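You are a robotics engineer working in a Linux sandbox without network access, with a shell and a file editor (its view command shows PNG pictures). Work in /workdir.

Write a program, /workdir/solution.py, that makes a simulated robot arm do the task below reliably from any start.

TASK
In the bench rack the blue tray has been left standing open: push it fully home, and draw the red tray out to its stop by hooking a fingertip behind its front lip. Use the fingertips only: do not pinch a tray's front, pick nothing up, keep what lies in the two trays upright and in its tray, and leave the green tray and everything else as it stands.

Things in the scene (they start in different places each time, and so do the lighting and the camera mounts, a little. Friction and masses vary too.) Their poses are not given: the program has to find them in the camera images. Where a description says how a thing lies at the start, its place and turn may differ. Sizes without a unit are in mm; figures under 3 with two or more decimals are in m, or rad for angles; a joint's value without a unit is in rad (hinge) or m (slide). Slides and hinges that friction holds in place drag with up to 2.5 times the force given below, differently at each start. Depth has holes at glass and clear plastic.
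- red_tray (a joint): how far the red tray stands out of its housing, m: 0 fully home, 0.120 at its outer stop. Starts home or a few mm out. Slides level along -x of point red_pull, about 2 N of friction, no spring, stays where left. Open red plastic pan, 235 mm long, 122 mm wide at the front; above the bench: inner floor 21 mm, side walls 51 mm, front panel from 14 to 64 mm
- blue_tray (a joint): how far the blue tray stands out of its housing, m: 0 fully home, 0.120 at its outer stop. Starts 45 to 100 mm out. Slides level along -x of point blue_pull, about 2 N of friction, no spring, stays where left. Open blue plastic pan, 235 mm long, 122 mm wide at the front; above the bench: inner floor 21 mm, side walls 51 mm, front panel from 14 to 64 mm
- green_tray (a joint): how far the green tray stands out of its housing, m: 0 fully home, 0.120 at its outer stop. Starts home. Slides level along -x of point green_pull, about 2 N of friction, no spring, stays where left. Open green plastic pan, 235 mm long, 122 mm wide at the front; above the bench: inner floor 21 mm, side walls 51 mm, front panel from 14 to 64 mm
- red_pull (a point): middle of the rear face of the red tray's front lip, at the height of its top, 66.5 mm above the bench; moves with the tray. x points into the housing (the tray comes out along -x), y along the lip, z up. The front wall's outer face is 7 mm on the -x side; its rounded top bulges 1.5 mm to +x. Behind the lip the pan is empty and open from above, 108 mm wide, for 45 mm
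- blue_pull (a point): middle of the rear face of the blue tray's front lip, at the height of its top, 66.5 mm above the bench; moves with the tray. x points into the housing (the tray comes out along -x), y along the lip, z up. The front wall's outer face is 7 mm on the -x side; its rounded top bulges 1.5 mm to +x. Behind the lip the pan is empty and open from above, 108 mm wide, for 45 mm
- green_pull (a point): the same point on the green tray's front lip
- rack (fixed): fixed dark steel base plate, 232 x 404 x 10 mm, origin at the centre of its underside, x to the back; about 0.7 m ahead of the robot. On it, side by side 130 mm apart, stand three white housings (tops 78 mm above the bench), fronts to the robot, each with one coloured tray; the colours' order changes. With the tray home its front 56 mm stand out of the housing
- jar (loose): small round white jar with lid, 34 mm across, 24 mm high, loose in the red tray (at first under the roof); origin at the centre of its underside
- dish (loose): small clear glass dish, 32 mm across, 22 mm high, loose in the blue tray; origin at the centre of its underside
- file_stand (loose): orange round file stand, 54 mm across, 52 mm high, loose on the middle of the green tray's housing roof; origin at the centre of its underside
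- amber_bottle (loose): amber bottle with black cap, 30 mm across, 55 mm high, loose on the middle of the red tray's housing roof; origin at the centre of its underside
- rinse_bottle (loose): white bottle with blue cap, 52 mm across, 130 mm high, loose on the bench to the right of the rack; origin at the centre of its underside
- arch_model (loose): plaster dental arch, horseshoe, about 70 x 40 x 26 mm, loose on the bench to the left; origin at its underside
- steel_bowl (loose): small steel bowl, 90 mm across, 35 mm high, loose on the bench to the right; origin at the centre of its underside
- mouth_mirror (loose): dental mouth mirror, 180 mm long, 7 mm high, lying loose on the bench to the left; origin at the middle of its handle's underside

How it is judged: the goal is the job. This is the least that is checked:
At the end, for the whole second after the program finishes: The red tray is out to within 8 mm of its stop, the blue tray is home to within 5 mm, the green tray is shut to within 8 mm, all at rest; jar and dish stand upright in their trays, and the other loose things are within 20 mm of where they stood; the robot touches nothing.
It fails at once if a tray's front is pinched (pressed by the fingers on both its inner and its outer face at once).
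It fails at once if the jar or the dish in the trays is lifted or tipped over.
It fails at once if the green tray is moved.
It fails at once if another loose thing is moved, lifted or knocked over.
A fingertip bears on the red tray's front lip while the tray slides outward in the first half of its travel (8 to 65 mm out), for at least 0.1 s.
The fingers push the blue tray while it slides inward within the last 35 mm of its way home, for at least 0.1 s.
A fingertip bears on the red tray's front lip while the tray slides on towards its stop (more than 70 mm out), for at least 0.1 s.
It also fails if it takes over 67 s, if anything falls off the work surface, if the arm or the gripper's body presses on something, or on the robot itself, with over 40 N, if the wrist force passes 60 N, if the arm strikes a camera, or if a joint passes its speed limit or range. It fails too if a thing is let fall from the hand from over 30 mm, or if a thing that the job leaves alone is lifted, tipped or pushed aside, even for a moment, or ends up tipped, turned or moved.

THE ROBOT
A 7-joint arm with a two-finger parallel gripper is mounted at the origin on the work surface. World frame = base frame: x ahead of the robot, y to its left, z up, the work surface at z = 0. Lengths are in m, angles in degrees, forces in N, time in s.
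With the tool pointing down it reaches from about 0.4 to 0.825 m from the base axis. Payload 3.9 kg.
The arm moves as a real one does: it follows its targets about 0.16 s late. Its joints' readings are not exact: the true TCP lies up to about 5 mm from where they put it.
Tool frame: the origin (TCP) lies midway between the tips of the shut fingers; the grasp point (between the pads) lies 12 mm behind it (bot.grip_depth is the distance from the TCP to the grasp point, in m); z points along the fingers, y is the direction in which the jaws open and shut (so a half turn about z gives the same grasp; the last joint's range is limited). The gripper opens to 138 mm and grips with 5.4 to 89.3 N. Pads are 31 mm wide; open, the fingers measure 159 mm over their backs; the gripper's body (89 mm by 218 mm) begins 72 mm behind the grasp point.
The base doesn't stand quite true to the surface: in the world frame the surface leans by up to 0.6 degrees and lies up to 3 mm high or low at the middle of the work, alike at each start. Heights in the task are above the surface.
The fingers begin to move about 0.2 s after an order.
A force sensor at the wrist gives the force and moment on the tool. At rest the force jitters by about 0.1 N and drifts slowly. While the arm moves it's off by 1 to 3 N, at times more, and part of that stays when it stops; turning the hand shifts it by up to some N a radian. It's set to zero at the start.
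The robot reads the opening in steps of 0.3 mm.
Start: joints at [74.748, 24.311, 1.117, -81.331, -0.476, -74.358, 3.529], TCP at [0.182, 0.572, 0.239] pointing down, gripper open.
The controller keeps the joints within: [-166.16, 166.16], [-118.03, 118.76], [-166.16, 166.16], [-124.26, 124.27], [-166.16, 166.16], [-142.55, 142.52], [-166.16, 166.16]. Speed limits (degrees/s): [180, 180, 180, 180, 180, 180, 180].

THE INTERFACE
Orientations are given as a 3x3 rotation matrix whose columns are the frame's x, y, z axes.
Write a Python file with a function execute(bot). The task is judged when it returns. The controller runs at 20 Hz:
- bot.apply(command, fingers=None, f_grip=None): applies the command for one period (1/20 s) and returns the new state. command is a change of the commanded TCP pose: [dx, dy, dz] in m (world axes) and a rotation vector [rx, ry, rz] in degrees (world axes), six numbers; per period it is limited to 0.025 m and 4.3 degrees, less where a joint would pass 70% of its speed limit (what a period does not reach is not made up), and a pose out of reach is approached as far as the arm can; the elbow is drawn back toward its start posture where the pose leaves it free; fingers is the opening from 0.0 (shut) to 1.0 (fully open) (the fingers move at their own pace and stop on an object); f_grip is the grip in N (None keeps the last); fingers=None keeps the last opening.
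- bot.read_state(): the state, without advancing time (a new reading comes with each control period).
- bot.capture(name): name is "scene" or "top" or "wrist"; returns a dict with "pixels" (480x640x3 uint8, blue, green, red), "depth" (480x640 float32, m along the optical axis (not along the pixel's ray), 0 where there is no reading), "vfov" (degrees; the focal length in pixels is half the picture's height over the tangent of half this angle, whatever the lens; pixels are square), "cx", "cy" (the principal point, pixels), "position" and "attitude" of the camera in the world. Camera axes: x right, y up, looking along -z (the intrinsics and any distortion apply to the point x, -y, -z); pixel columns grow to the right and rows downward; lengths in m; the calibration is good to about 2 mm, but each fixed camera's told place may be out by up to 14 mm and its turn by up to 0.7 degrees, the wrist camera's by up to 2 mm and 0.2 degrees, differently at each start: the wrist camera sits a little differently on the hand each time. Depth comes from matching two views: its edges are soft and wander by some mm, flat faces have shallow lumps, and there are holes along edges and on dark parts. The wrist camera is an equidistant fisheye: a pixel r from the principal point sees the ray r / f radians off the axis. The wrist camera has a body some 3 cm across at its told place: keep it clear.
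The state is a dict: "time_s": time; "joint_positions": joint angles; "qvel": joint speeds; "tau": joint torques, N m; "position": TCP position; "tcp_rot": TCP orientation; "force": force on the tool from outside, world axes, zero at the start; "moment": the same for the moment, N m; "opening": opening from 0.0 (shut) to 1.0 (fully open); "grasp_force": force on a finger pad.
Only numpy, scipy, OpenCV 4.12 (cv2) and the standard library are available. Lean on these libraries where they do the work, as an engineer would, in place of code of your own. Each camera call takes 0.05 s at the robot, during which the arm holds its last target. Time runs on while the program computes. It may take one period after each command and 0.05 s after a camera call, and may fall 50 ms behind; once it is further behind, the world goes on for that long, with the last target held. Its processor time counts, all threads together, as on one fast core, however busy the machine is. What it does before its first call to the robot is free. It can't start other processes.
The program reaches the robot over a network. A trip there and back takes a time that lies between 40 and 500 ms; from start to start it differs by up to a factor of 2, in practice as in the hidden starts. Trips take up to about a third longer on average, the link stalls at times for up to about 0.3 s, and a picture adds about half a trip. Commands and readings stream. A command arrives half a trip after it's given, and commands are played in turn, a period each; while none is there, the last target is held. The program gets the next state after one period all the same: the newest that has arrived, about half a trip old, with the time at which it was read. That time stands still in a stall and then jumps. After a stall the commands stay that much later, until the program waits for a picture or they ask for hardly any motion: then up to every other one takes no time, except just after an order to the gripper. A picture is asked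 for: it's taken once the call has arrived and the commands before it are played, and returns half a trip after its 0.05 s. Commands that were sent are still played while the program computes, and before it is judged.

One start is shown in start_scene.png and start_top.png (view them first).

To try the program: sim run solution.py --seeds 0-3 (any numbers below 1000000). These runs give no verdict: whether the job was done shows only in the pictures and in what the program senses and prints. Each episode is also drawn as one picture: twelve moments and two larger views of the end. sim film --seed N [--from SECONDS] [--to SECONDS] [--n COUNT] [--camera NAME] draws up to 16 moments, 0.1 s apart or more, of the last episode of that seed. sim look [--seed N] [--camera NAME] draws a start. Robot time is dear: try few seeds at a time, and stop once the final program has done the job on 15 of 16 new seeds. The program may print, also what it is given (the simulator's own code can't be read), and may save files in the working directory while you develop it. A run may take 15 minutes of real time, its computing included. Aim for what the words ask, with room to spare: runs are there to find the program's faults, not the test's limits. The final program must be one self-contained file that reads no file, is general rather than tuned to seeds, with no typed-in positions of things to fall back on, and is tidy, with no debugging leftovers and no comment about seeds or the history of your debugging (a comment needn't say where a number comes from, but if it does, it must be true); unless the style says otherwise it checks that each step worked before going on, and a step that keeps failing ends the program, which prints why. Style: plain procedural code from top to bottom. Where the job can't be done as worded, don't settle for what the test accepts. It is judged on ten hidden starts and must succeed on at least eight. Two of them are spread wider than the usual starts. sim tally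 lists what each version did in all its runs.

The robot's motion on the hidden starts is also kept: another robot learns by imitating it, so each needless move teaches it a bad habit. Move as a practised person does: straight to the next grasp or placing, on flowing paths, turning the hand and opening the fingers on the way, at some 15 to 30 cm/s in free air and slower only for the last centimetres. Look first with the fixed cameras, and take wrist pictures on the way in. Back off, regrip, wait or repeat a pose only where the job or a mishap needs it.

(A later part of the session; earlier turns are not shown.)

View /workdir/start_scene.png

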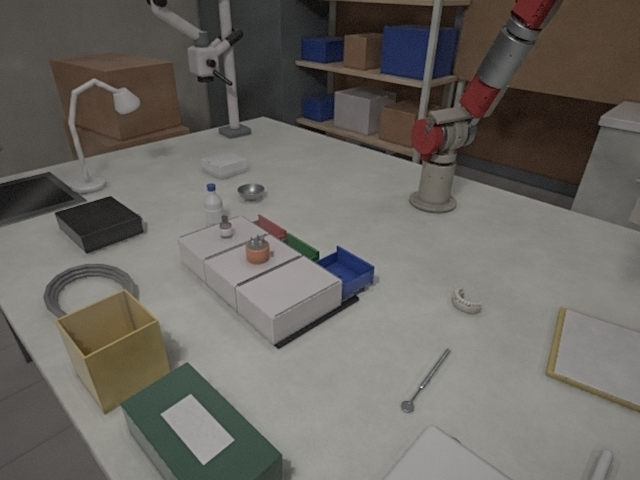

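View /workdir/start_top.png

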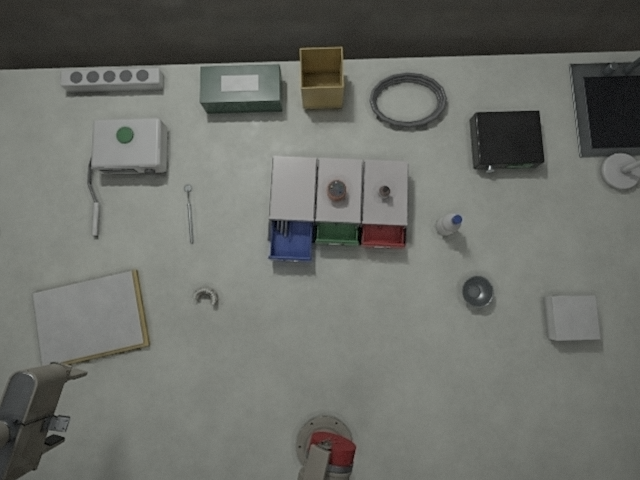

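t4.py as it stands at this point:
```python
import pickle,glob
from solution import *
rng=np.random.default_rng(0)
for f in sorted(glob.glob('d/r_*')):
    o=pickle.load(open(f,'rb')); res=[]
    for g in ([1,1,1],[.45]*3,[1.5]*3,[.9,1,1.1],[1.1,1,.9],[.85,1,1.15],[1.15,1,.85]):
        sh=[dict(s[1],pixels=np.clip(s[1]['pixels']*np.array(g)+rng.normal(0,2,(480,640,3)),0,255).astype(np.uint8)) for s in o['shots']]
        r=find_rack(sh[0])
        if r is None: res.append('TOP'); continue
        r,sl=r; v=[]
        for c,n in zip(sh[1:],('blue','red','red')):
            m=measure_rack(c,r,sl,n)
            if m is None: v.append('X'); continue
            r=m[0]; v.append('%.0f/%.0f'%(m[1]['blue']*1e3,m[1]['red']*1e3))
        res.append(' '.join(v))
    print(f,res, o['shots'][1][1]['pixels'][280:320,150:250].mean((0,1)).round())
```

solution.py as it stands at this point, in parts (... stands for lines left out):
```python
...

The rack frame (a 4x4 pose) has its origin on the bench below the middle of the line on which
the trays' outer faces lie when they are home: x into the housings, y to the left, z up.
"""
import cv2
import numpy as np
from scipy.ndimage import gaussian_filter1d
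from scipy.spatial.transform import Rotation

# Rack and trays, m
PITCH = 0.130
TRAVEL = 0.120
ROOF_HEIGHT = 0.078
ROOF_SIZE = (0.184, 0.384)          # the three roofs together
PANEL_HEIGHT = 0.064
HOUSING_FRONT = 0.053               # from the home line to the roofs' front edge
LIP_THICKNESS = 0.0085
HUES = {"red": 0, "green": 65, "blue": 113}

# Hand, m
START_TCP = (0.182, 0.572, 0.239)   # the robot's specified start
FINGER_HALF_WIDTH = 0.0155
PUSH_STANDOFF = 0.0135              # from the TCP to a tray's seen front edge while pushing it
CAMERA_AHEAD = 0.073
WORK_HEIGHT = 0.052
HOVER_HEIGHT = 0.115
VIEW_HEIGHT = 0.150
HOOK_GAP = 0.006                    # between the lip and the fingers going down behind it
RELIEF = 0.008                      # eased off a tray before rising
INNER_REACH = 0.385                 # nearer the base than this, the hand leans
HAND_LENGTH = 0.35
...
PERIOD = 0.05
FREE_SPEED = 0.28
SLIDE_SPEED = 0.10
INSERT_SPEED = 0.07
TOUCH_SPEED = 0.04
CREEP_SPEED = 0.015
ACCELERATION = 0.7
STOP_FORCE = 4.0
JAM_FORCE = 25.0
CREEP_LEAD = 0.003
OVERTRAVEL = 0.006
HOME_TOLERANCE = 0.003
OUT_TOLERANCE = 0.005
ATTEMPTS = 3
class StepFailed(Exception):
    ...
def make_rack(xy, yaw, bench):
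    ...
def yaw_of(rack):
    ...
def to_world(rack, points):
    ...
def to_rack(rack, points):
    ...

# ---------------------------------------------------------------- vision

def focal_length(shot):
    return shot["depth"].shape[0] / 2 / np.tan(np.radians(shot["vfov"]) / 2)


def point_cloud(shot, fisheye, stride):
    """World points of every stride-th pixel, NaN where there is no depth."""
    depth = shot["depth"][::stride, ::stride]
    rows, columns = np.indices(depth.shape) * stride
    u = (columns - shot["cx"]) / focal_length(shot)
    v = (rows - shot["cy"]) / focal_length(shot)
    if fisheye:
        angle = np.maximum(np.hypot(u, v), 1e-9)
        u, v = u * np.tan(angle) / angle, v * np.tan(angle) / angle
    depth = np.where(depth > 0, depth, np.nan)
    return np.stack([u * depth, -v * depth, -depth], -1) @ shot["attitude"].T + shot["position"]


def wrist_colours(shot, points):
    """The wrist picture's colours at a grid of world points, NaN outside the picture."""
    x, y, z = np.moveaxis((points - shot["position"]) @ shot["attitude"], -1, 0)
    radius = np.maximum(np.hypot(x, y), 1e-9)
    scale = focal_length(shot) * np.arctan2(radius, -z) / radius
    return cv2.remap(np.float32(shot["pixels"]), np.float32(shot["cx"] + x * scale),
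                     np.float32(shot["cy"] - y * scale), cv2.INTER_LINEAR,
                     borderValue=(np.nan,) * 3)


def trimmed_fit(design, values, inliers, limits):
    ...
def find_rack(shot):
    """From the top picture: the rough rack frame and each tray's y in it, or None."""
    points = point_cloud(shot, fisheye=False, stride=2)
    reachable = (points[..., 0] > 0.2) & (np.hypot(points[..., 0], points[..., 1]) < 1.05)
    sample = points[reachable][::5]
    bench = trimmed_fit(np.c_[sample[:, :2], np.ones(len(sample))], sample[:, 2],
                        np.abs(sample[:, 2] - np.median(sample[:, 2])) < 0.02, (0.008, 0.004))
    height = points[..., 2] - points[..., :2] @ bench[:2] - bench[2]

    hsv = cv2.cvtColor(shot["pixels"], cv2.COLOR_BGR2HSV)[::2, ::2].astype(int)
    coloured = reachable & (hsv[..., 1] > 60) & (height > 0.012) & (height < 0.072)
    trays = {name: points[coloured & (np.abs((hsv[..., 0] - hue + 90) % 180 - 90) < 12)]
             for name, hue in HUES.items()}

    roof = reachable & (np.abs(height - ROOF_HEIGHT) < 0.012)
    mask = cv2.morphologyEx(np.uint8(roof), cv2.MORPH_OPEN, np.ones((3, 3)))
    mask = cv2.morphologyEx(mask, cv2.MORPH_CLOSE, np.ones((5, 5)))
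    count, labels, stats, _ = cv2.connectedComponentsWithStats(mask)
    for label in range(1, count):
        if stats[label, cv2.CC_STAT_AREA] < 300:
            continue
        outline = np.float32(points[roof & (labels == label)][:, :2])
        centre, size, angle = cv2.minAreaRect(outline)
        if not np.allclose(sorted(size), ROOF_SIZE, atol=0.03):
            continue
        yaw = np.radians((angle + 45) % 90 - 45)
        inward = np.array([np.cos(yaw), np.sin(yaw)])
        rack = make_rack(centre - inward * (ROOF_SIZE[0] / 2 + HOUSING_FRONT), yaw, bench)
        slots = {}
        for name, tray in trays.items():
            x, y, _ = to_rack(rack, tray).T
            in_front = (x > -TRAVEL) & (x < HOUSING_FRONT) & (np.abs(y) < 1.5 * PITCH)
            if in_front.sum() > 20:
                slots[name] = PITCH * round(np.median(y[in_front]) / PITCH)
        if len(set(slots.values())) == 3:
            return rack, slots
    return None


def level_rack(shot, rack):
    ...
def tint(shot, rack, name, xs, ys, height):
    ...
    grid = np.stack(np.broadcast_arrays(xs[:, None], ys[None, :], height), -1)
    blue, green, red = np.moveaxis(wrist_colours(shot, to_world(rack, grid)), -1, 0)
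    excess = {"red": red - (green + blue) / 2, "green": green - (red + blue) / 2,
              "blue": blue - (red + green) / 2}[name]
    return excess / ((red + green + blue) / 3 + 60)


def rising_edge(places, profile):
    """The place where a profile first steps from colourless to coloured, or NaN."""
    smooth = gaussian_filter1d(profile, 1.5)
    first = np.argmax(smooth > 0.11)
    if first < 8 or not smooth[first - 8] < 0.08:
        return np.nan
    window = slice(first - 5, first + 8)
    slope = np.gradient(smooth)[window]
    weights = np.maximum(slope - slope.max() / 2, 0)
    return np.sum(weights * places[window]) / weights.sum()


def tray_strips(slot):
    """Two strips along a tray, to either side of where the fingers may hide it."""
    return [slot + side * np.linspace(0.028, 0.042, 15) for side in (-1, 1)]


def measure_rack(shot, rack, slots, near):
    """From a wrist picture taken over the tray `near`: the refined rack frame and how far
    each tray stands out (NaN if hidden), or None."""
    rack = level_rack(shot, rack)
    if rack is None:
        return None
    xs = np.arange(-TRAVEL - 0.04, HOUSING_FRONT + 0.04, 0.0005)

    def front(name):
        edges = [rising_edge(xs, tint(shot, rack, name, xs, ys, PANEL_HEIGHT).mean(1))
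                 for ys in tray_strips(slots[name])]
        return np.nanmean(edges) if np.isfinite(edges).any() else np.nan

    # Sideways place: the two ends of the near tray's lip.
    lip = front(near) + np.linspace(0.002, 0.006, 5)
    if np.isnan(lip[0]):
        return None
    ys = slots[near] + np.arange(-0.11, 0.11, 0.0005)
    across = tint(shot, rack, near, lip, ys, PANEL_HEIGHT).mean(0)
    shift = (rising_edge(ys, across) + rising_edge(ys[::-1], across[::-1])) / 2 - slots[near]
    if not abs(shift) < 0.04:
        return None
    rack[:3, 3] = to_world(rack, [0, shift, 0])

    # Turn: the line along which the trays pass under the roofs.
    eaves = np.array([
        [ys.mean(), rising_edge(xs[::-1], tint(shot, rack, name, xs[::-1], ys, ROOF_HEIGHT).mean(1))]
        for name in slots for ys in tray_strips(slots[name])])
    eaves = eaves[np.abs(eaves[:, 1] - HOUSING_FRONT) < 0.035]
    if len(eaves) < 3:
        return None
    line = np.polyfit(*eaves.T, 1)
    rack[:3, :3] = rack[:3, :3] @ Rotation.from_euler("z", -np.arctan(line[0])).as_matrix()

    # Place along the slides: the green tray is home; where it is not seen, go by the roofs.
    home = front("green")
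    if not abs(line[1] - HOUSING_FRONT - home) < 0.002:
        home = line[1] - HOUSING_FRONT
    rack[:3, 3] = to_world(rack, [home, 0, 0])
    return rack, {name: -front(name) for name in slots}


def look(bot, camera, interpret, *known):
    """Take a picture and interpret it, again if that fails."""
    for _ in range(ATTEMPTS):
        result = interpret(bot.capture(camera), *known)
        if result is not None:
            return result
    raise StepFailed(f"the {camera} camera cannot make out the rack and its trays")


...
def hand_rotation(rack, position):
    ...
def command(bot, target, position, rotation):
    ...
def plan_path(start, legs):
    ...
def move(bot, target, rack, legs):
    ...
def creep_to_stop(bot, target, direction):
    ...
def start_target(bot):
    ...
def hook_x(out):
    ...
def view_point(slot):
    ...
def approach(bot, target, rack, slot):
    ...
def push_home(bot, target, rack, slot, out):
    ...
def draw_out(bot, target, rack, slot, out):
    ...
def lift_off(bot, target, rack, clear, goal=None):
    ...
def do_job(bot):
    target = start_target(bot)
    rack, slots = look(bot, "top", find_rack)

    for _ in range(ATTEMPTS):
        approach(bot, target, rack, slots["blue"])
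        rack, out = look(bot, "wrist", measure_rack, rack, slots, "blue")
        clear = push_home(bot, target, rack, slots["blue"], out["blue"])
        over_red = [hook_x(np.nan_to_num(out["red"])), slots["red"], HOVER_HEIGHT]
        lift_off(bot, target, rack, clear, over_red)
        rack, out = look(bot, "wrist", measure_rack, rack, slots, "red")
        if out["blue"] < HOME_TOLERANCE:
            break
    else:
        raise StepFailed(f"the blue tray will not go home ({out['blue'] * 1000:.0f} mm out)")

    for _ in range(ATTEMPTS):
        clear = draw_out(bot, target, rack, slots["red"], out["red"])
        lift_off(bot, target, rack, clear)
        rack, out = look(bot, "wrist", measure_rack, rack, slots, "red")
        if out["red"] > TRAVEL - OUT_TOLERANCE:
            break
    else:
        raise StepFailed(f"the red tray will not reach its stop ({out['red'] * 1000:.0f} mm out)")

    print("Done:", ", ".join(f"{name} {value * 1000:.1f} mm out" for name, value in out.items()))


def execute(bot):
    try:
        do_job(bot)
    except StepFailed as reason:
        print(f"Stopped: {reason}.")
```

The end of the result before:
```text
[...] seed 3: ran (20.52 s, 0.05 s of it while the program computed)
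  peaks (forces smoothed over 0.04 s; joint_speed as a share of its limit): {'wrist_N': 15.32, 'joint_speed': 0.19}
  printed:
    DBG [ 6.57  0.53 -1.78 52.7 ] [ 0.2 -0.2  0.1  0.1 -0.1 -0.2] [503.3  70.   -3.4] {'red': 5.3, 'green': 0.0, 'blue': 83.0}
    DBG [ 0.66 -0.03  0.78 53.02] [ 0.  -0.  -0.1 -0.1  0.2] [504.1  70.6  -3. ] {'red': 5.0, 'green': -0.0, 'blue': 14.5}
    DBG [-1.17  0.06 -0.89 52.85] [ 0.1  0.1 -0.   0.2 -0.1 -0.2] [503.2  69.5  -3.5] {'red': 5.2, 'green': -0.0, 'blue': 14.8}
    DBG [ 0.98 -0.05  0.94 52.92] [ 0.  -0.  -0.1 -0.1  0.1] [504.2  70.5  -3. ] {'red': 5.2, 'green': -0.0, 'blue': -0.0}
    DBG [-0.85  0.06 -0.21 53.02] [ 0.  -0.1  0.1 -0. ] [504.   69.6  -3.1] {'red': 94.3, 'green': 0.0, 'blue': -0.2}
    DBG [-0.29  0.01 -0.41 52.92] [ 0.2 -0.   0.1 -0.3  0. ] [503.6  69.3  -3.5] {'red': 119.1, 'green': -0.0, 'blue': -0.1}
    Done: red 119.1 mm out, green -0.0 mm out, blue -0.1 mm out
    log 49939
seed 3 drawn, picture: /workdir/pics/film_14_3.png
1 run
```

```bash
cd /workdir; python3 - <<'E'
s=open('solution.py').read()
s=s.replace('''def point_cloud(''','''def balanced(shot):
    """The shot with its colours scaled so that the bright, neutral bench and roofs are grey."""
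    sample = shot["pixels"][::6, ::6].reshape(-1, 3).astype(float)
    brightness = sample.sum(1)
    neutral = np.median(sample[brightness >= np.median(brightness)], axis=0)
    return {**shot, "pixels": cv2.transform(shot["pixels"], np.diag(180 / neutral))}


def point_cloud(''',1)
s=s.replace("interpret(bot.capture(camera), *known)","interpret(balanced(bot.capture(camera)), *known)")
a=s.index("def rising_edge"); b=s.index("def tray_strips")
s=s[:a]+'''def rising_edge(places, profile):
    """The place where a tint profile first steps up to a tray's colour and stays there, or NaN."""
    smooth = gaussian_filter1d(profile, 1.5)
    runs = np.lib.stride_tricks.sliding_window_view(smooth, 21)
    before, after = runs[:, :6].mean(1), runs[:, 12:].min(1)
    steps = np.flatnonzero((after > 0.11) & (before < 0.12) & (after - before > 0.07))
    if len(steps) == 0:
        return np.nan
    window = slice(steps[0] + 5, steps[0] + 19)
    slope = np.gradient(smooth)[window]
    weights = np.maximum(slope - slope.max() / 2, 0)
    return np.sum(weights * places[window]) / weights.sum()


'''+s[b:]
open('solution.py','w').write(s)
E
sed -i 's/^        r=find_rack(sh\[0\])/        sh=[balanced(x) for x in sh]; r=find_rack(sh[0])/' t4.py; python3 t4.py
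cat > t5.py <<'E'
import pickle,glob
from solution import *
fs=sorted(glob.glob('d/r_*')); im=np.full((200*len(fs),1500,3),255,np.uint8)
for i,f in enumerate(fs):
    o=pickle.load(open(f,'rb')); _,sl=find_rack(balanced(o['shots'][0][1]))
    for j in range(3):
        c=balanced(o['shots'][j+1][1]); r=o['racks'][j][0]; xs=np.arange(-.16,.09,.0005)
        for t in (0,.11): cv2.line(im,(j*500,int(i*200+180-t*250)),(j*500+495,int(i*200+180-t*250)),(150,150,150))
        for n,col in (('red',(0,0,255)),('green',(0,160,0)),('blue',(255,0,0))):
            for ys in tray_strips(sl[n]):
                p=np.nan_to_num(gaussian_filter1d(tint(c,r,n,xs,ys,.064).mean(1),1.5),nan=-.07)
                cv2.polylines(im,[np.int32(np.c_[np.arange(len(p))+j*500,i*200+180-p*250])],False,col)
cv2.imwrite('m.png',im)
E
python3 t5.py
```

View /workdir/m.png

```text
d/r_23479.pkl ['61/4 -0/4 -7/114', '61/4 -0/4 -7/114', '61/4 -2/4 -8/114', '61/4 -0/4 -8/114', '61/4 -0/4 -7/114', '61/4 -0/4 -7/114', '61/4 -0/4 -8/114'] [174. 179. 182.]
d/r_49939.pkl ['83/5 0/5 -0/119', '83/5 0/5 0/119', '83/5 -0/5 -0/119', '83/5 -0/5 -0/119', '83/5 -0/5 -0/119', '83/5 -0/5 -0/119', '83/5 0/5 -0/119'] [180. 187. 190.]
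d/r_54053.pkl ['55/7 -0/7 -0/120', '55/7 -0/7 -0/120', '55/7 1/9 -0/120', '55/7 -0/7 -0/120', '55/7 -0/7 -0/120', '55/7 -0/7 -0/120', '55/7 -0/7 -0/120'] [164. 165. 171.]
d/r_67901.pkl ['48/2 -16/-0 X', '48/2 -16/-0 X', '48/2 -16/-0 X', '48/2 -16/-0 X', '48/2 -16/-0 X', '48/2 -16/-0 X', '48/2 -16/-0 X'] [204. 206. 208.]
d/r_85520.pkl ['66/5 -1/5 -0/119', '66/5 -1/5 0/120', '66/5 -1/5 -0/119', '66/5 -1/5 -0/120', '66/5 -1/5 -0/119', '66/5 -1/5 -0/119', '66/5 -1/5 -0/119'] [202. 204. 207.]
Traceback (most recent call last):
  File "/workdir/t5.py", line 7, in <module>
    c=balanced(o['shots'][j+1][1]); r=o['racks'][j][0]; xs=np.arange(-.16,.09,.0005)
                                      ~~~~~~~~~~~~~^^^
TypeError: 'NoneType' object is not subscriptable
```

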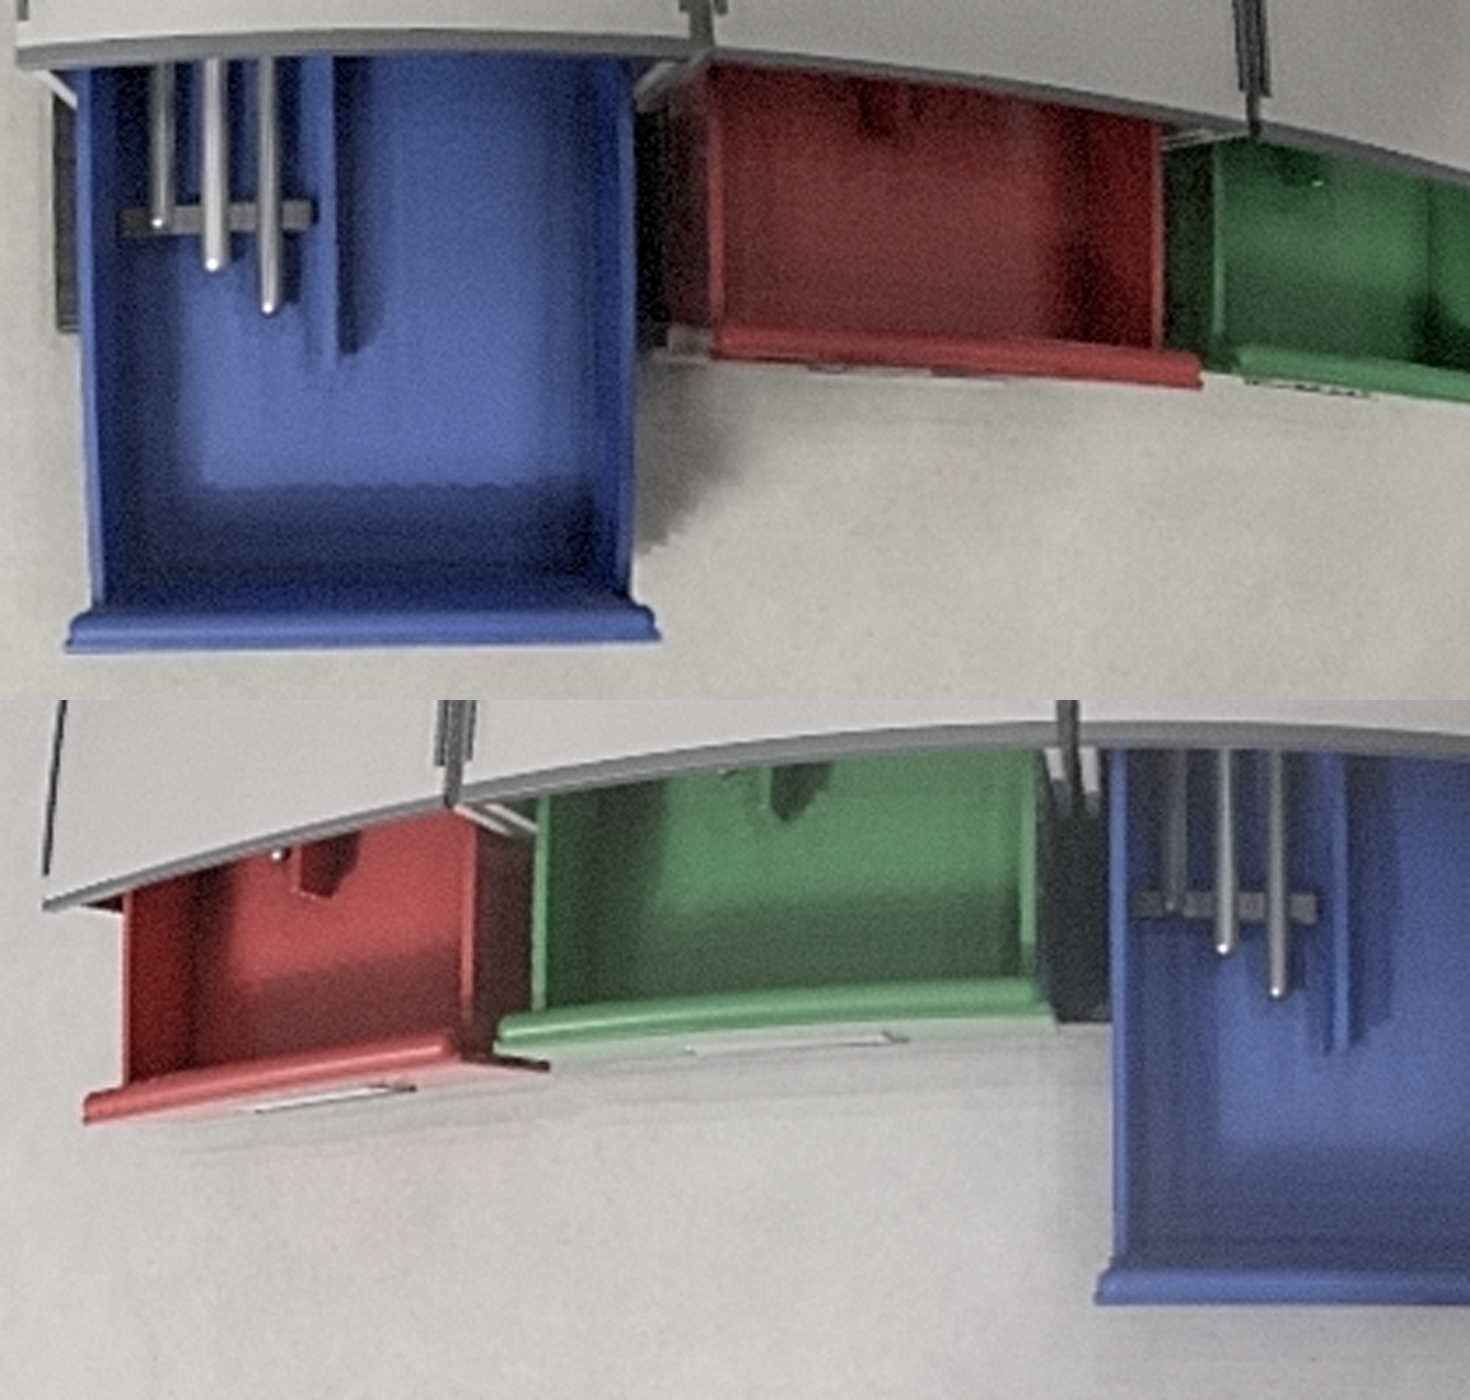

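```bash
cd /workdir; cat > t5.py <<'E'
import pickle,glob
from solution import *
fs=sorted(glob.glob('d/r_*'))[:5]; im=np.full((200*len(fs),1500,3),255,np.uint8)
for i,f in enumerate(fs):
    o=pickle.load(open(f,'rb')); _,sl=find_rack(balanced(o['shots'][0][1])); R=[r for r in o['racks'] if r]; print(f,[r is not None for r in o['racks']],sl)
    for j in range(3):
        c=balanced(o['shots'][j+1][1]); r=R[j][0]; xs=np.arange(-.16,.093,.0005)
        for t in (0,.11): cv2.line(im,(j*500,int(i*200+180-t*250)),(j*500+495,int(i*200+180-t*250)),(150,150,150))
        e=[]
        for n,col in (('red',(0,0,255)),('green',(0,160,0)),('blue',(255,0,0))):
            for ys in tray_strips(sl[n]):
                q=tint(c,r,n,xs,ys,.064).mean(1)
                e.append('%s %.1f|%.1f'%(n[0],rising_edge(xs,q)*1e3,1e3*rising_edge(xs[::-1],tint(c,r,n,xs[::-1],ys,.078).mean(1))))
                p=np.nan_to_num(gaussian_filter1d(q,1.5),nan=-.07)
                cv2.polylines(im,[np.int32(np.c_[np.arange(len(p))+j*500,i*200+180-p*250])],False,col)
        print('  ',e)
cv2.imwrite('prof.png',im)
E
python3 t5.py
```

View /workdir/prof.png

```text
d/r_23479.pkl [True, True, True] {'red': 0.0, 'green': -0.13, 'blue': 0.13}
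   ['r -4.1|53.5', 'r -3.8|53.6', 'g -0.1|nan', 'g 0.1|53.1', 'b -61.0|53.8', 'b -61.0|52.8']
   ['r -4.2|53.7', 'r -3.9|53.0', 'g 0.1|52.8', 'g -0.1|53.3', 'b 0.2|53.4', 'b 0.4|52.9']
   ['r -119.9|-11.7', 'r -119.8|27.2', 'g 0.0|52.1', 'g -0.1|52.1', 'b 0.6|52.5', 'b 0.3|52.0']
d/r_49939.pkl [True, True, True] {'red': -0.13, 'green': 0.13, 'blue': 0.0}
   ['r -5.1|52.5', 'r -5.4|52.9', 'g -0.3|52.6', 'g 0.3|52.6', 'b -83.2|52.7', 'b -82.9|52.7']
   ['r -5.1|52.8', 'r -5.1|52.9', 'g -0.0|52.8', 'g nan|nan', 'b -0.0|52.9', 'b 0.1|52.8']
   ['r -119.0|53.1', 'r -119.0|52.9', 'g 0.0|nan', 'g nan|nan', 'b 0.0|53.0', 'b 0.4|52.9']
d/r_54053.pkl [True, True, True] {'red': 0.13, 'green': 0.0, 'blue': -0.13}
   ['r -6.9|53.1', 'r -6.9|nan', 'g -0.1|53.2', 'g 0.1|52.6', 'b -54.9|52.8', 'b -54.7|53.1']
   ['r -7.4|52.9', 'r -7.4|52.9', 'g 0.2|52.8', 'g -0.2|52.8', 'b nan|nan', 'b 0.4|53.1']
   ['r -120.0|52.7', 'r -119.6|52.0', 'g 0.2|52.3', 'g -0.2|51.7', 'b nan|nan', 'b 0.4|nan']
d/r_67901.pkl [True, True, False, True] {'red': 0.13, 'green': 0.0, 'blue': -0.13}
   ['r -1.6|52.6', 'r -1.2|nan', 'g -0.1|52.3', 'g -0.1|52.3', 'b -59.5|52.5', 'b -59.4|20.3']
   ['r -1.4|53.4', 'r -1.4|52.9', 'g -0.0|13.8', 'g -0.0|53.0', 'b nan|nan', 'b 0.1|53.0']
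   ['r -119.0|52.8', 'r -118.8|29.7', 'g -0.2|6.3', 'g 0.2|nan', 'b nan|nan', 'b -0.5|nan']
d/r_85520.pkl [True, True, True] {'red': 0.0, 'green': 0.13, 'blue': -0.13}
   ['r -5.5|52.9', 'r -5.1|52.8', 'g -0.4|52.7', 'g 0.4|nan', 'b -66.1|52.8', 'b -66.1|52.5']
   ['r -5.3|53.2', 'r -5.4|52.8', 'g 0.0|53.1', 'g -0.0|nan', 'b 0.6|52.8', 'b 0.5|53.2']
   ['r -119.9|52.2', 'r -119.6|51.9', 'g -0.5|52.4', 'g 0.5|nan', 'b -0.6|51.5', 'b -0.5|52.3']
```

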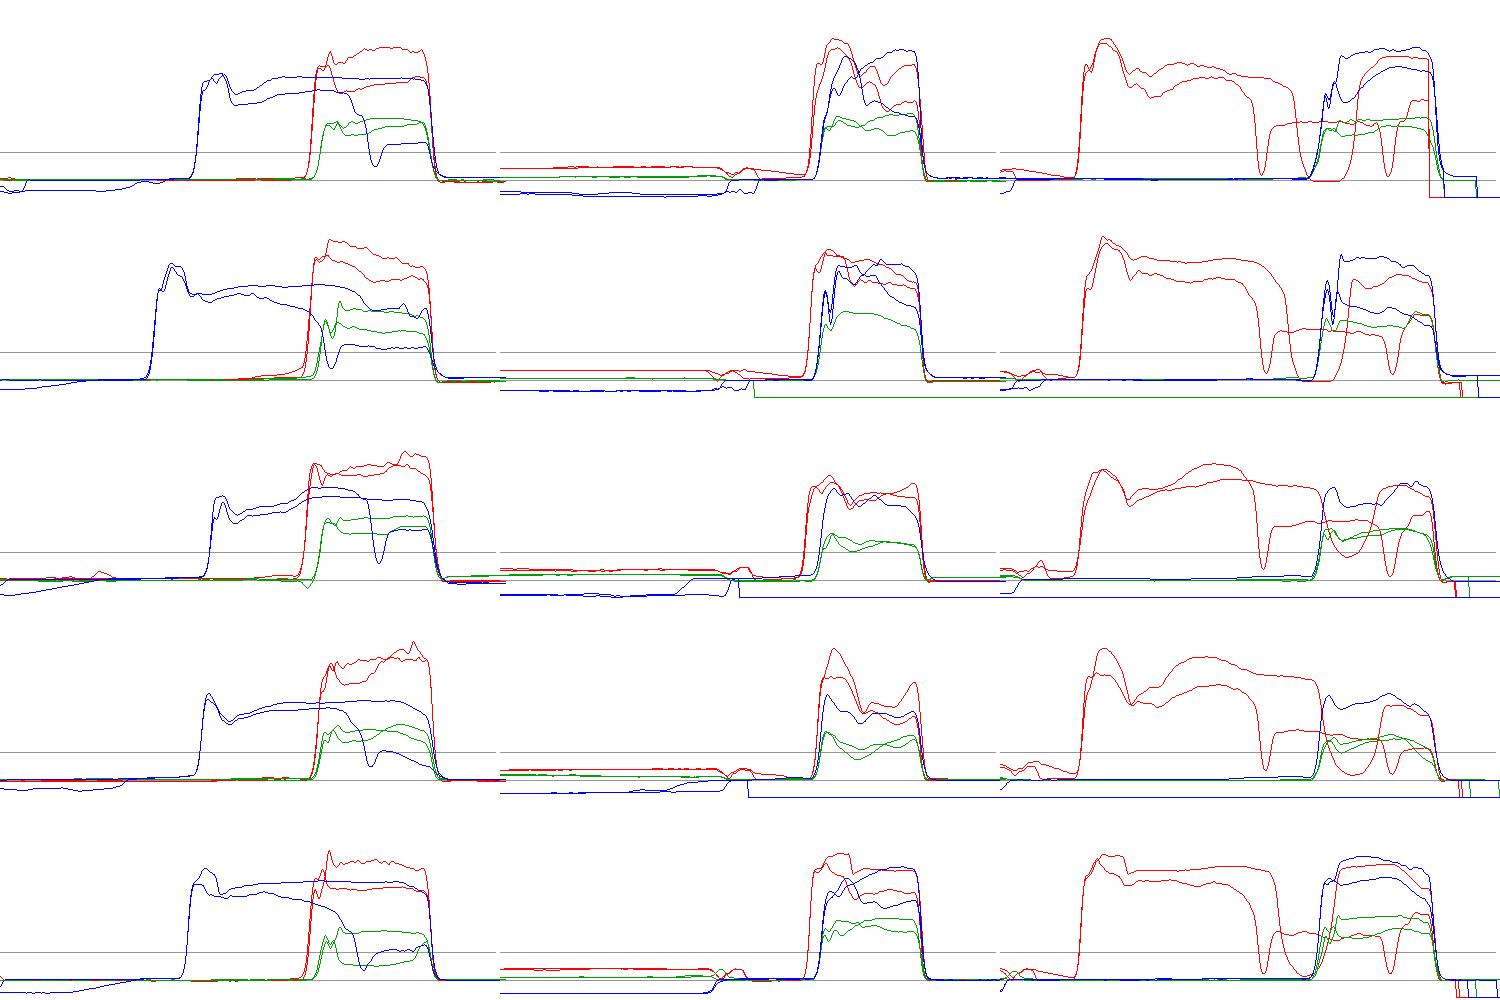

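```bash
cd /workdir; python3 - <<'E'
s=open('solution.py').read()
s=s.replace("from scipy.spatial.transform import Rotation\n","from scipy.spatial.transform import Rotation\nfrom scipy.stats import siegelslopes\n")
a=s.index("def measure_rack"); b=s.index("def look(")
s=s[:a]+'''def tray_front(shot, rack, name, slot):
    """The x of a tray's front edge in the rack frame, NaN if it is hidden."""
    xs = np.arange(-TRAVEL - 0.04, HOUSING_FRONT, GRID)
    edges = [rising_edge(xs, tint(shot, rack, name, xs, ys, PANEL_HEIGHT).mean(1))
             for ys in tray_strips(slot)]
    edges = [edge for edge in edges if np.isfinite(edge)]
    return np.mean(edges) if edges and np.ptp(edges) < 0.006 else np.nan


def measure_trays(shot, rack, slots, near):
    """From a wrist picture: how far each tray stands out, or None if `near` is hidden."""
    out = {name: -tray_front(shot, rack, name, slot) for name, slot in slots.items()}
    return out if -0.01 < out[near] < TRAVEL + 0.01 else None


def measure_rack(shot, rack, slots, near):
    """From a wrist picture taken over the tray `near`: the refined rack frame and how far
    each tray stands out, or None."""
    rack = level_rack(shot, rack)
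    if rack is None:
        return None

    # Sideways place: the two ends of the near tray's lip.
    lip = tray_front(shot, rack, near, slots[near]) + np.linspace(0.002, 0.006, 5)
    if np.isnan(lip[0]):
        return None
    ys = slots[near] + np.arange(-0.115, 0.115, GRID)
    across = tint(shot, rack, near, lip, ys, PANEL_HEIGHT).mean(0)
    left, right = rising_edge(ys[::-1], across[::-1]), rising_edge(ys, across)
    if not abs(left - right - PANEL_WIDTH) < 0.015:
        return None
    rack[:3, 3] = to_world(rack, [0, (left + right) / 2 - slots[near], 0])

    # Turn: the line along which the trays pass under the roofs.
    xs = HOUSING_FRONT + np.arange(0.045, -0.045, -GRID)
    eaves = np.array([[ys.mean(), rising_edge(xs, tint(shot, rack, name, xs, ys, ROOF_HEIGHT).max(1))]
                      for name, slot in slots.items() for ys in tray_strips(slot)])
    y, x = eaves[np.isfinite(eaves[:, 1])].T
    if len(x) < 3:
        return None
    on_line = np.abs(np.polyval(tuple(siegelslopes(x, y)), y) - x) < 0.002
    if on_line.sum() < 3:
        return None
    slope, eave = np.polyfit(y[on_line], x[on_line], 1)
    rack[:3, :3] = rack[:3, :3] @ Rotation.from_euler("z", -np.arctan(slope)).as_matrix()

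    # Place along the slides: the green tray is home; where it is not seen, go by the roofs.
    home = tray_front(shot, rack, "green", slots["green"])
    if not abs(eave - HOUSING_FRONT - home) < 0.002:
        home = eave - HOUSING_FRONT
    rack[:3, 3] = to_world(rack, [home, 0, 0])
    out = measure_trays(shot, rack, slots, near)
    return None if out is None else (rack, out)


'''+s[b:]
s=s.replace("PANEL_HEIGHT = 0.064\n","PANEL_HEIGHT = 0.064\nPANEL_WIDTH = 0.122\n").replace('"blue": 113}\n','"blue": 113}\nGRID = 0.0005                       # spacing of the samples along a colour profile\n')
s=s.replace('''clear)
        rack, out = look(bot, "wrist", measure_rack, rack, slots, "red")''','''clear)
        out = look(bot, "wrist", measure_trays, rack, slots, "red")''')
s=s.replace('''mm out)")

    for _''','''mm out)")
    print(f"The blue tray is home ({out['blue'] * 1000:.1f} mm out).")

    for _''')
a=s.index('\n    print("Done:"'); b=s.index("\n\ndef execute")
s=s[:a]+'''    print(f"The red tray is at its stop ({out['red'] * 1000:.1f} mm out).")\n'''+s[b:]
open('solution.py','w').write(s)
t=open('t4.py').read()
t=t.replace("m=measure_rack(c,r,sl,n)","m=measure_rack(c,r,sl,n) if c is not sh[3] else (r,measure_trays(c,r,sl,n))")
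t+='''
    sh=[balanced(s[1]) for s in o['shots']]; r,sl=find_rack(sh[0]); r0=measure_rack(sh[1],r,sl,'blue')[0]; E=[];bad=0
    for k in range(40):
        r=make_rack(r0[:2,3]+rng.uniform(-.028,.028,2),yaw_of(r0)+rng.uniform(-.035,.035),np.array([0,0,r0[2,3]+rng.uniform(-.022,.022)]))
        r[:3,:3]=Rotation.from_rotvec([*rng.uniform(-.01,.01,2),yaw_of(r)-yaw_of(r0)]).as_matrix()@r0[:3,:3]
        m=measure_rack(sh[1],r,sl,'blue')
        if m is None: bad+=1
        else: E.append([*to_rack(r0,m[0][:3,3])*1e3,np.degrees(yaw_of(m[0])-yaw_of(r0))])
    print('  bad',bad,np.abs(E).max(0).round(2))
'''
open('t4.py','w').write(t)
E
python3 t4.py
```

```text
d/r_23479.pkl ['61/4 -0/4 -0/120', '61/4 -1/4 -0/120', '61/4 -2/4 -1/120', '61/4 -0/4 -0/120', '61/4 -0/4 -0/120', '61/4 -0/4 -0/120', '61/4 -0/4 -0/120'] [174. 179. 182.]
  bad 0 [0.2  3.75 0.27 0.08]
d/r_49939.pkl ['83/5 -0/5 0/120', '83/5 -0/5 0/120', '83/5 0/5 1/120', '83/5 -0/5 1/120', '83/5 -0/5 0/120', '83/5 -0/5 1/120', '83/5 -0/5 0/120'] [180. 187. 190.]
  bad 0 [0.06 4.13 0.22 0.04]
d/r_54053.pkl ['55/7 -0/7 0/119', '55/7 -0/8 1/120', '54/7 1/9 2/121', '55/7 -0/7 0/119', '55/7 -1/7 1/119', '55/7 -0/7 0/120', '55/7 -0/7 1/120'] [164. 165. 171.]
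  bad 0 [0.12 3.43 0.75 0.09]
d/r_67901.pkl ['59/1 -0/2 1/120', '59/1 -0/1 1/119', '59/0 -0/2 1/120', '59/1 -0/1 1/120', '59/1 -0/2 1/120', '59/1 -0/2 1/120', '59/1 -0/1 1/120'] [204. 206. 208.]
  bad 0 [0.07 4.24 0.38 0.11]
d/r_85520.pkl ['66/5 -0/5 1/120', '66/5 -0/5 1/120', '66/5 -0/6 1/120', '66/5 -0/5 1/120', '66/5 -0/5 1/120', '66/5 -0/5 1/120', '66/5 -0/6 1/120'] [202. 204. 207.]
  bad 0 [0.24 4.63 0.31 0.09]
```

```bash
cd /workdir; sim run solution.py --seeds 100-107
```

```text
seed 100: ran (12.34 s)
  peaks (forces smoothed over 0.04 s; joint_speed as a share of its limit): {'wrist_N': 12.03, 'joint_speed': 0.17}
  printed:
    The blue tray is home (-0.6 mm out).
    The red tray is at its stop (120.0 mm out).
seed 101: ran (13.14 s)
  peaks (forces smoothed over 0.04 s; joint_speed as a share of its limit): {'wrist_N': 14.77, 'joint_speed': 0.2}
  printed:
    The blue tray is home (0.2 mm out).
    The red tray is at its stop (120.1 mm out).
seed 102: ran (13.61 s)
  peaks (forces smoothed over 0.04 s; joint_speed as a share of its limit): {'wrist_N': 18.96, 'joint_speed': 0.18}
  printed:
    The blue tray is home (-0.0 mm out).
    The red tray is at its stop (119.5 mm out).
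seed 103: ran (13.39 s)
  peaks (forces smoothed over 0.04 s; joint_speed as a share of its limit): {'wrist_N': 11.89, 'joint_speed': 0.17}
  printed:
    The blue tray is home (0.2 mm out).
    The red tray is at its stop (120.1 mm out).
seed 104: ran (13.12 s)
  peaks (forces smoothed over 0.04 s; joint_speed as a share of its limit): {'wrist_N': 15.44, 'joint_speed': 0.17}
  printed:
    The blue tray is home (-0.1 mm out).
    The red tray is at its stop (119.7 mm out).
seed 105: ran (3.91 s)
  peaks (forces smoothed over 0.04 s; joint_speed as a share of its limit): {'wrist_N': 2.78, 'joint_speed': 0.12}
  printed:
    Stopped: the wrist camera cannot make out the rack and its trays.
seed 106: ran (13.66 s)
  peaks (forces smoothed over 0.04 s; joint_speed as a share of its limit): {'wrist_N': 17.0, 'joint_speed': 0.17}
  printed:
    The blue tray is home (-0.3 mm out).
    The red tray is at its stop (119.6 mm out).
seed 107: ran (13.06 s)
  peaks (forces smoothed over 0.04 s; joint_speed as a share of its limit): {'wrist_N': 13.93, 'joint_speed': 0.18}
  printed:
    The blue tray is home (0.0 mm out).
    The red tray is at its stop (119.8 mm out).
seed 100 drawn, picture: /workdir/pics/film_22_100.png
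seed 101 drawn, picture: /workdir/pics/film_22_101.png
seed 102 drawn, picture: /workdir/pics/film_22_102.png
seed 103 drawn, picture: /workdir/pics/film_22_103.png
seed 104 drawn, picture: /workdir/pics/film_22_104.png
seed 105 drawn, picture: /workdir/pics/film_22_105.png
seed 106 drawn, picture: /workdir/pics/film_22_106.png
seed 107 drawn, picture: /workdir/pics/film_22_107.png
8 run
```

```bash
cd /workdir; cat solution.py wrap.txt > dev.py; sim run dev.py --seeds 105-105; cat > t6.py <<'E'
import pickle,glob,os,sys
from solution import *
f=max(glob.glob('d/r_*'),key=os.path.getmtime); o=pickle.load(open(f,'rb'))
r,sl=find_rack(balanced(o['shots'][0][1])); print(r[:3,3],np.degrees(yaw_of(r)),sl); c=balanced(o['shots'][1][1])
cv2.imwrite('fail.png',cv2.resize(c['pixels'],None,fx=2,fy=2))
def tr(fr,ev,arg):
    if fr.f_code.co_name=='measure_rack':
        if ev=='return': print(fr.f_lineno,{k:np.round(v,4) for k,v in fr.f_locals.items() if k in('lip','left','right','eaves','home')}); print(fr.f_locals.get('across',np.zeros(1))[::4].round(2))
        return tr
sys.settrace(tr); measure_rack(c,r,sl,'blue')
E
python3 t6.py
```

View /workdir/fail.png

```text
seed 105: ran (3.91 s)
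  peaks (forces smoothed over 0.04 s; joint_speed as a share of its limit): {'wrist_N': 2.78, 'joint_speed': 0.12}
  printed:
    Stopped: the wrist camera cannot make out the rack and its trays.
    log 27448
seed 105 drawn, picture: /workdir/pics/film_23_105.png
1 run
[ 0.54491986  0.1871124  -0.00423915] -1.0972907850512008 {'red': -0.13, 'green': 0.0, 'blue': 0.13}
271 {'lip': array([-0.0967, -0.0957, -0.0947, -0.0937, -0.0927]), 'left': np.float64(0.1622), 'right': np.float64(0.0439), 'eaves': array([[-0.165 ,     nan],
       [-0.095 ,  0.0346],
       [-0.035 ,  0.0334],
       [ 0.035 ,  0.0328],
       [ 0.095 ,  0.0323],
       [ 0.165 ,  0.0316]]), 'home': np.float64(-0.0192)}
[ 0.    0.    0.    0.    0.    0.    0.    0.01  0.01  0.01  0.    0.
  0.    0.02  0.1   0.33  0.38  0.38  0.38  0.39  0.38  0.38  0.38  0.37
  0.38  0.38  0.38  0.38  0.38  0.37  0.38  0.38  0.37  0.37  0.37  0.37
  0.37  0.37  0.36  0.36  0.36  0.36  0.36  0.36  0.36  0.36  0.36  0.36
  0.36  0.35  0.34  0.23  0.04 -0.02 -0.02 -0.02 -0.01  0.04  0.21  0.23
  0.3   0.24  0.13  0.03  0.   -0.   -0.    0.03  0.13  0.26  0.3   0.3
  0.3   0.28  0.08  0.01  0.    0.    0.    0.    0.    0.    0.    0.
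 -0.01 -0.01 -0.02 -0.02 -0.02 -0.02 -0.02 -0.02 -0.02 -0.02 -0.02 -0.02
 -0.02 -0.02 -0.02 -0.02 -0.02 -0.02 -0.02 -0.02 -0.02 -0.02 -0.02 -0.01
 -0.01 -0.   -0.    0.    0.    0.    0.  ]
```

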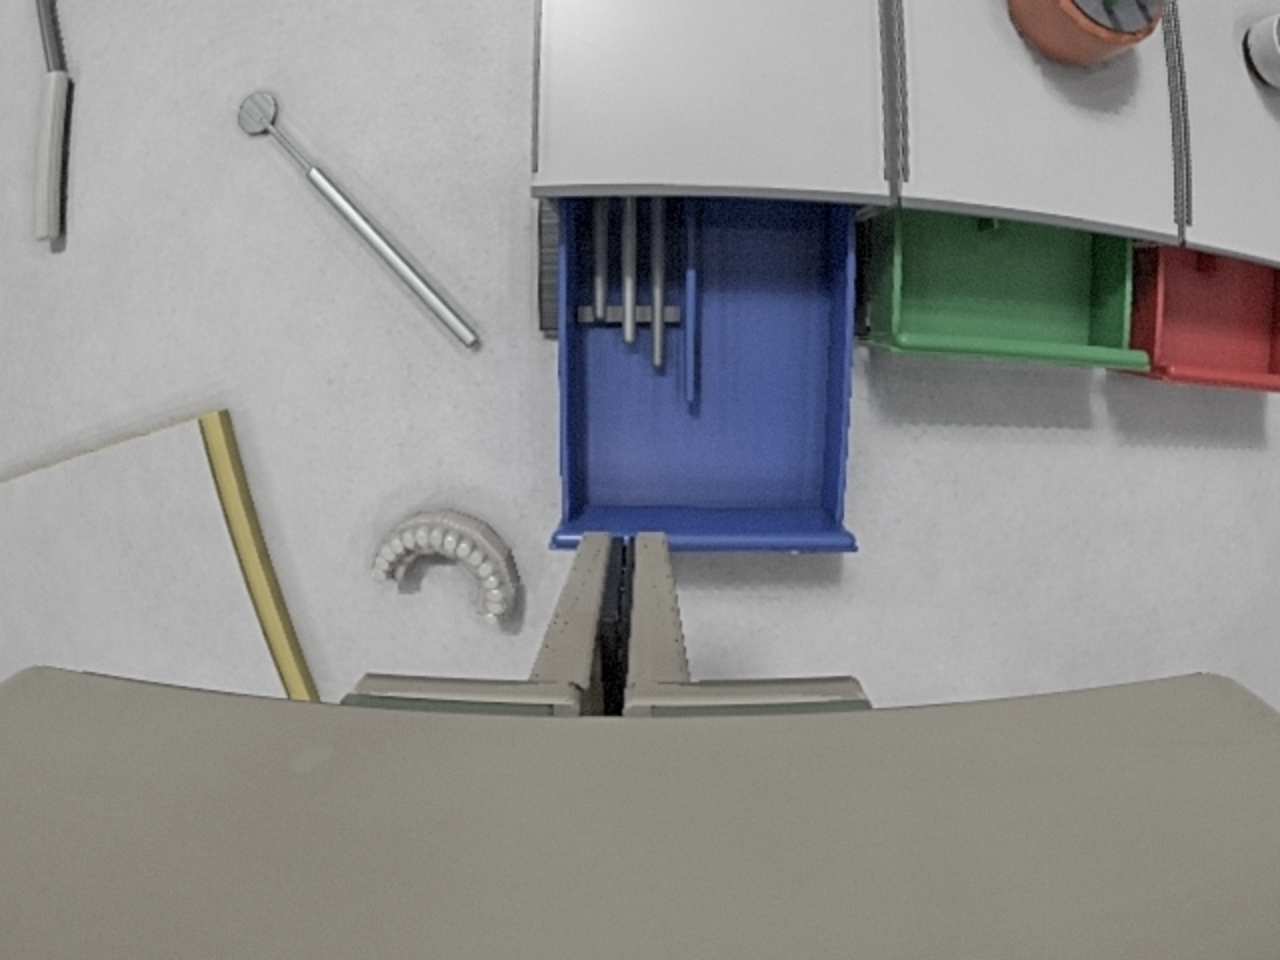

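```bash
cd /workdir; python3 - <<'E'
s=open('solution.py').read()
a=s.index("def tray_strips"); b=s.index("def measure_trays")
s=s[:a]+'''def tray_strips(slot):
    """The ys of narrow strips that run along a tray, spread over its width."""
    return slot + np.linspace(-0.048, 0.048, 9)[:, None] + np.linspace(-0.003, 0.003, 7)


def tray_front(shot, rack, name, slot):
    """The x of a tray's front edge in the rack frame, NaN if it is hidden.

    The fingers may hide part of it, so the foremost edge on which strips agree is taken.
    """
    xs = np.arange(-TRAVEL - 0.04, HOUSING_FRONT, GRID)
    edges = np.sort([rising_edge(xs, tint(shot, rack, name, xs, ys, PANEL_HEIGHT).mean(1))
                     for ys in tray_strips(slot)])
    for edge in edges:
        agreeing = edges[np.abs(edges - edge) < 0.003]
        if len(agreeing) >= 2:
            return np.median(agreeing)
    return np.nan


'''+s[b:]
s=s.replace("# Sideways place: the two ends of the near tray's lip.","# Sideways place: the end of the near tray's lip that is farther from the fingers.")
s=s.replace('''    if not abs(left - right - PANEL_WIDTH) < 0.015:
        return None
    rack[:3, 3] = to_world(rack, [0, (left + right) / 2 - slots[near], 0])
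''','''    if not 0.5 < (left - right) / PANEL_WIDTH < 1.15:
        return None
    hand_is_left = to_rack(rack, shot["position"])[1] > (left + right) / 2
    middle = right + PANEL_WIDTH / 2 if hand_is_left else left - PANEL_WIDTH / 2
    rack[:3, 3] = to_world(rack, [0, middle - slots[near], 0])
''')
s=s.replace("if len(x) < 3:","if len(x) < 8:").replace("if on_line.sum() < 3:","if on_line.sum() < 8:")
s=s.replace('cv2.transform(shot["pixels"], np.diag(180 / neutral))','cv2.transform(np.float32(shot["pixels"]), np.diag(180 / neutral))')
s=s.replace('cv2.remap(np.float32(shot["pixels"]), ','cv2.remap(shot["pixels"], ')
s=s.replace('''cv2.COLOR_BGR2HSV)[::2, ::2].astype(int)''','''cv2.COLOR_BGR2HSV)[::2, ::2]''').replace("(hsv[..., 1] > 60)","(hsv[..., 1] > 0.24)").replace("hue + 90) % 180 - 90) < 12","hue + 180) % 360 - 180) < 24").replace('HUES = {"red": 0, "green": 65, "blue": 113}','HUES = {"red": 0, "green": 130, "blue": 226}    # degrees')
open('solution.py','w').write(s)
t=open('t4.py').read()
t=t.replace("zip(sh[1:],('blue','red','red'))","zip(sh[1:],('blue','red','red') if '27448' not in f else ('blue',))")+"    import time;t=time.process_time();measure_rack(balanced(o['shots'][1][1]),r,sl,'blue');print('  t',time.process_time()-t,r0[:3,3])\n"
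open('t4.py','w').write(t)
E
python3 t4.py
```

```text
d/r_23479.pkl ['61/4 -0/4 -0/120', '61/4 -1/4 -0/120', '61/4 -4/4 -1/120', '61/4 -1/4 -0/120', '61/4 -0/4 -0/120', '61/4 -0/4 -0/120', '61/4 -0/4 -0/120'] [174. 179. 182.]
  bad 0 [0.12 2.12 0.26 0.05]
  t 0.02926757300000027 [ 0.53773191  0.09002217 -0.00391545]
d/r_27448.pkl ['78/4', '78/4', '78/4', '78/4', '78/4', '78/4', '78/4'] [173. 176. 176.]
  bad 0 [0.03 4.06 0.38 0.04]
  t 0.026084990000000197 [ 0.52508623  0.16213152 -0.00312636]
d/r_49939.pkl ['83/5 0/5 1/120', '83/5 0/5 0/120', '83/5 0/5 0/120', '83/5 0/5 1/120', '83/6 0/5 1/120', '83/6 0/5 1/120', '83/6 0/5 1/120'] [180. 187. 190.]
  bad 0 [0.23 4.87 0.22 0.02]
  t 0.02779789100000052 [ 0.50333733  0.06816907 -0.00337521]
d/r_54053.pkl ['55/7 -0/8 0/120', '55/7 -1/7 0/120', '55/7 -0/8 0/120', '55/7 -1/7 0/120', '55/7 -1/8 0/120', '55/7 -1/7 0/120', '55/7 -1/7 0/120'] [164. 165. 171.]
  bad 0 [0.06 3.5  0.69 0.04]
  t 0.0277904609999986 [ 0.59083439  0.12639257 -0.00573089]
d/r_67901.pkl ['59/1 -0/2 1/120', '59/2 -0/2 1/120', '60/2 -0/1 1/120', '59/1 -0/1 1/120', '59/1 -0/2 1/120', '59/1 -0/2 1/120', '59/1 -0/1 1/120'] [204. 206. 208.]
  bad 0 [0.04 4.3  0.22 0.01]
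  t 0.028430401999999688 [ 0.54907717 -0.06910493 -0.00488687]
d/r_85520.pkl ['66/6 -0/5 1/120', '66/5 -0/5 1/120', '65/5 -0/6 1/120', '66/6 -0/6 1/120', '66/6 -0/6 1/120', '66/6 -0/6 1/120', '67/6 -0/5 1/120'] [202. 204. 207.]
  bad 0 [0.05 2.97 0.33 0.01]
  t 0.029970233000000235 [ 0.51266045 -0.09466087 -0.00522386]
```

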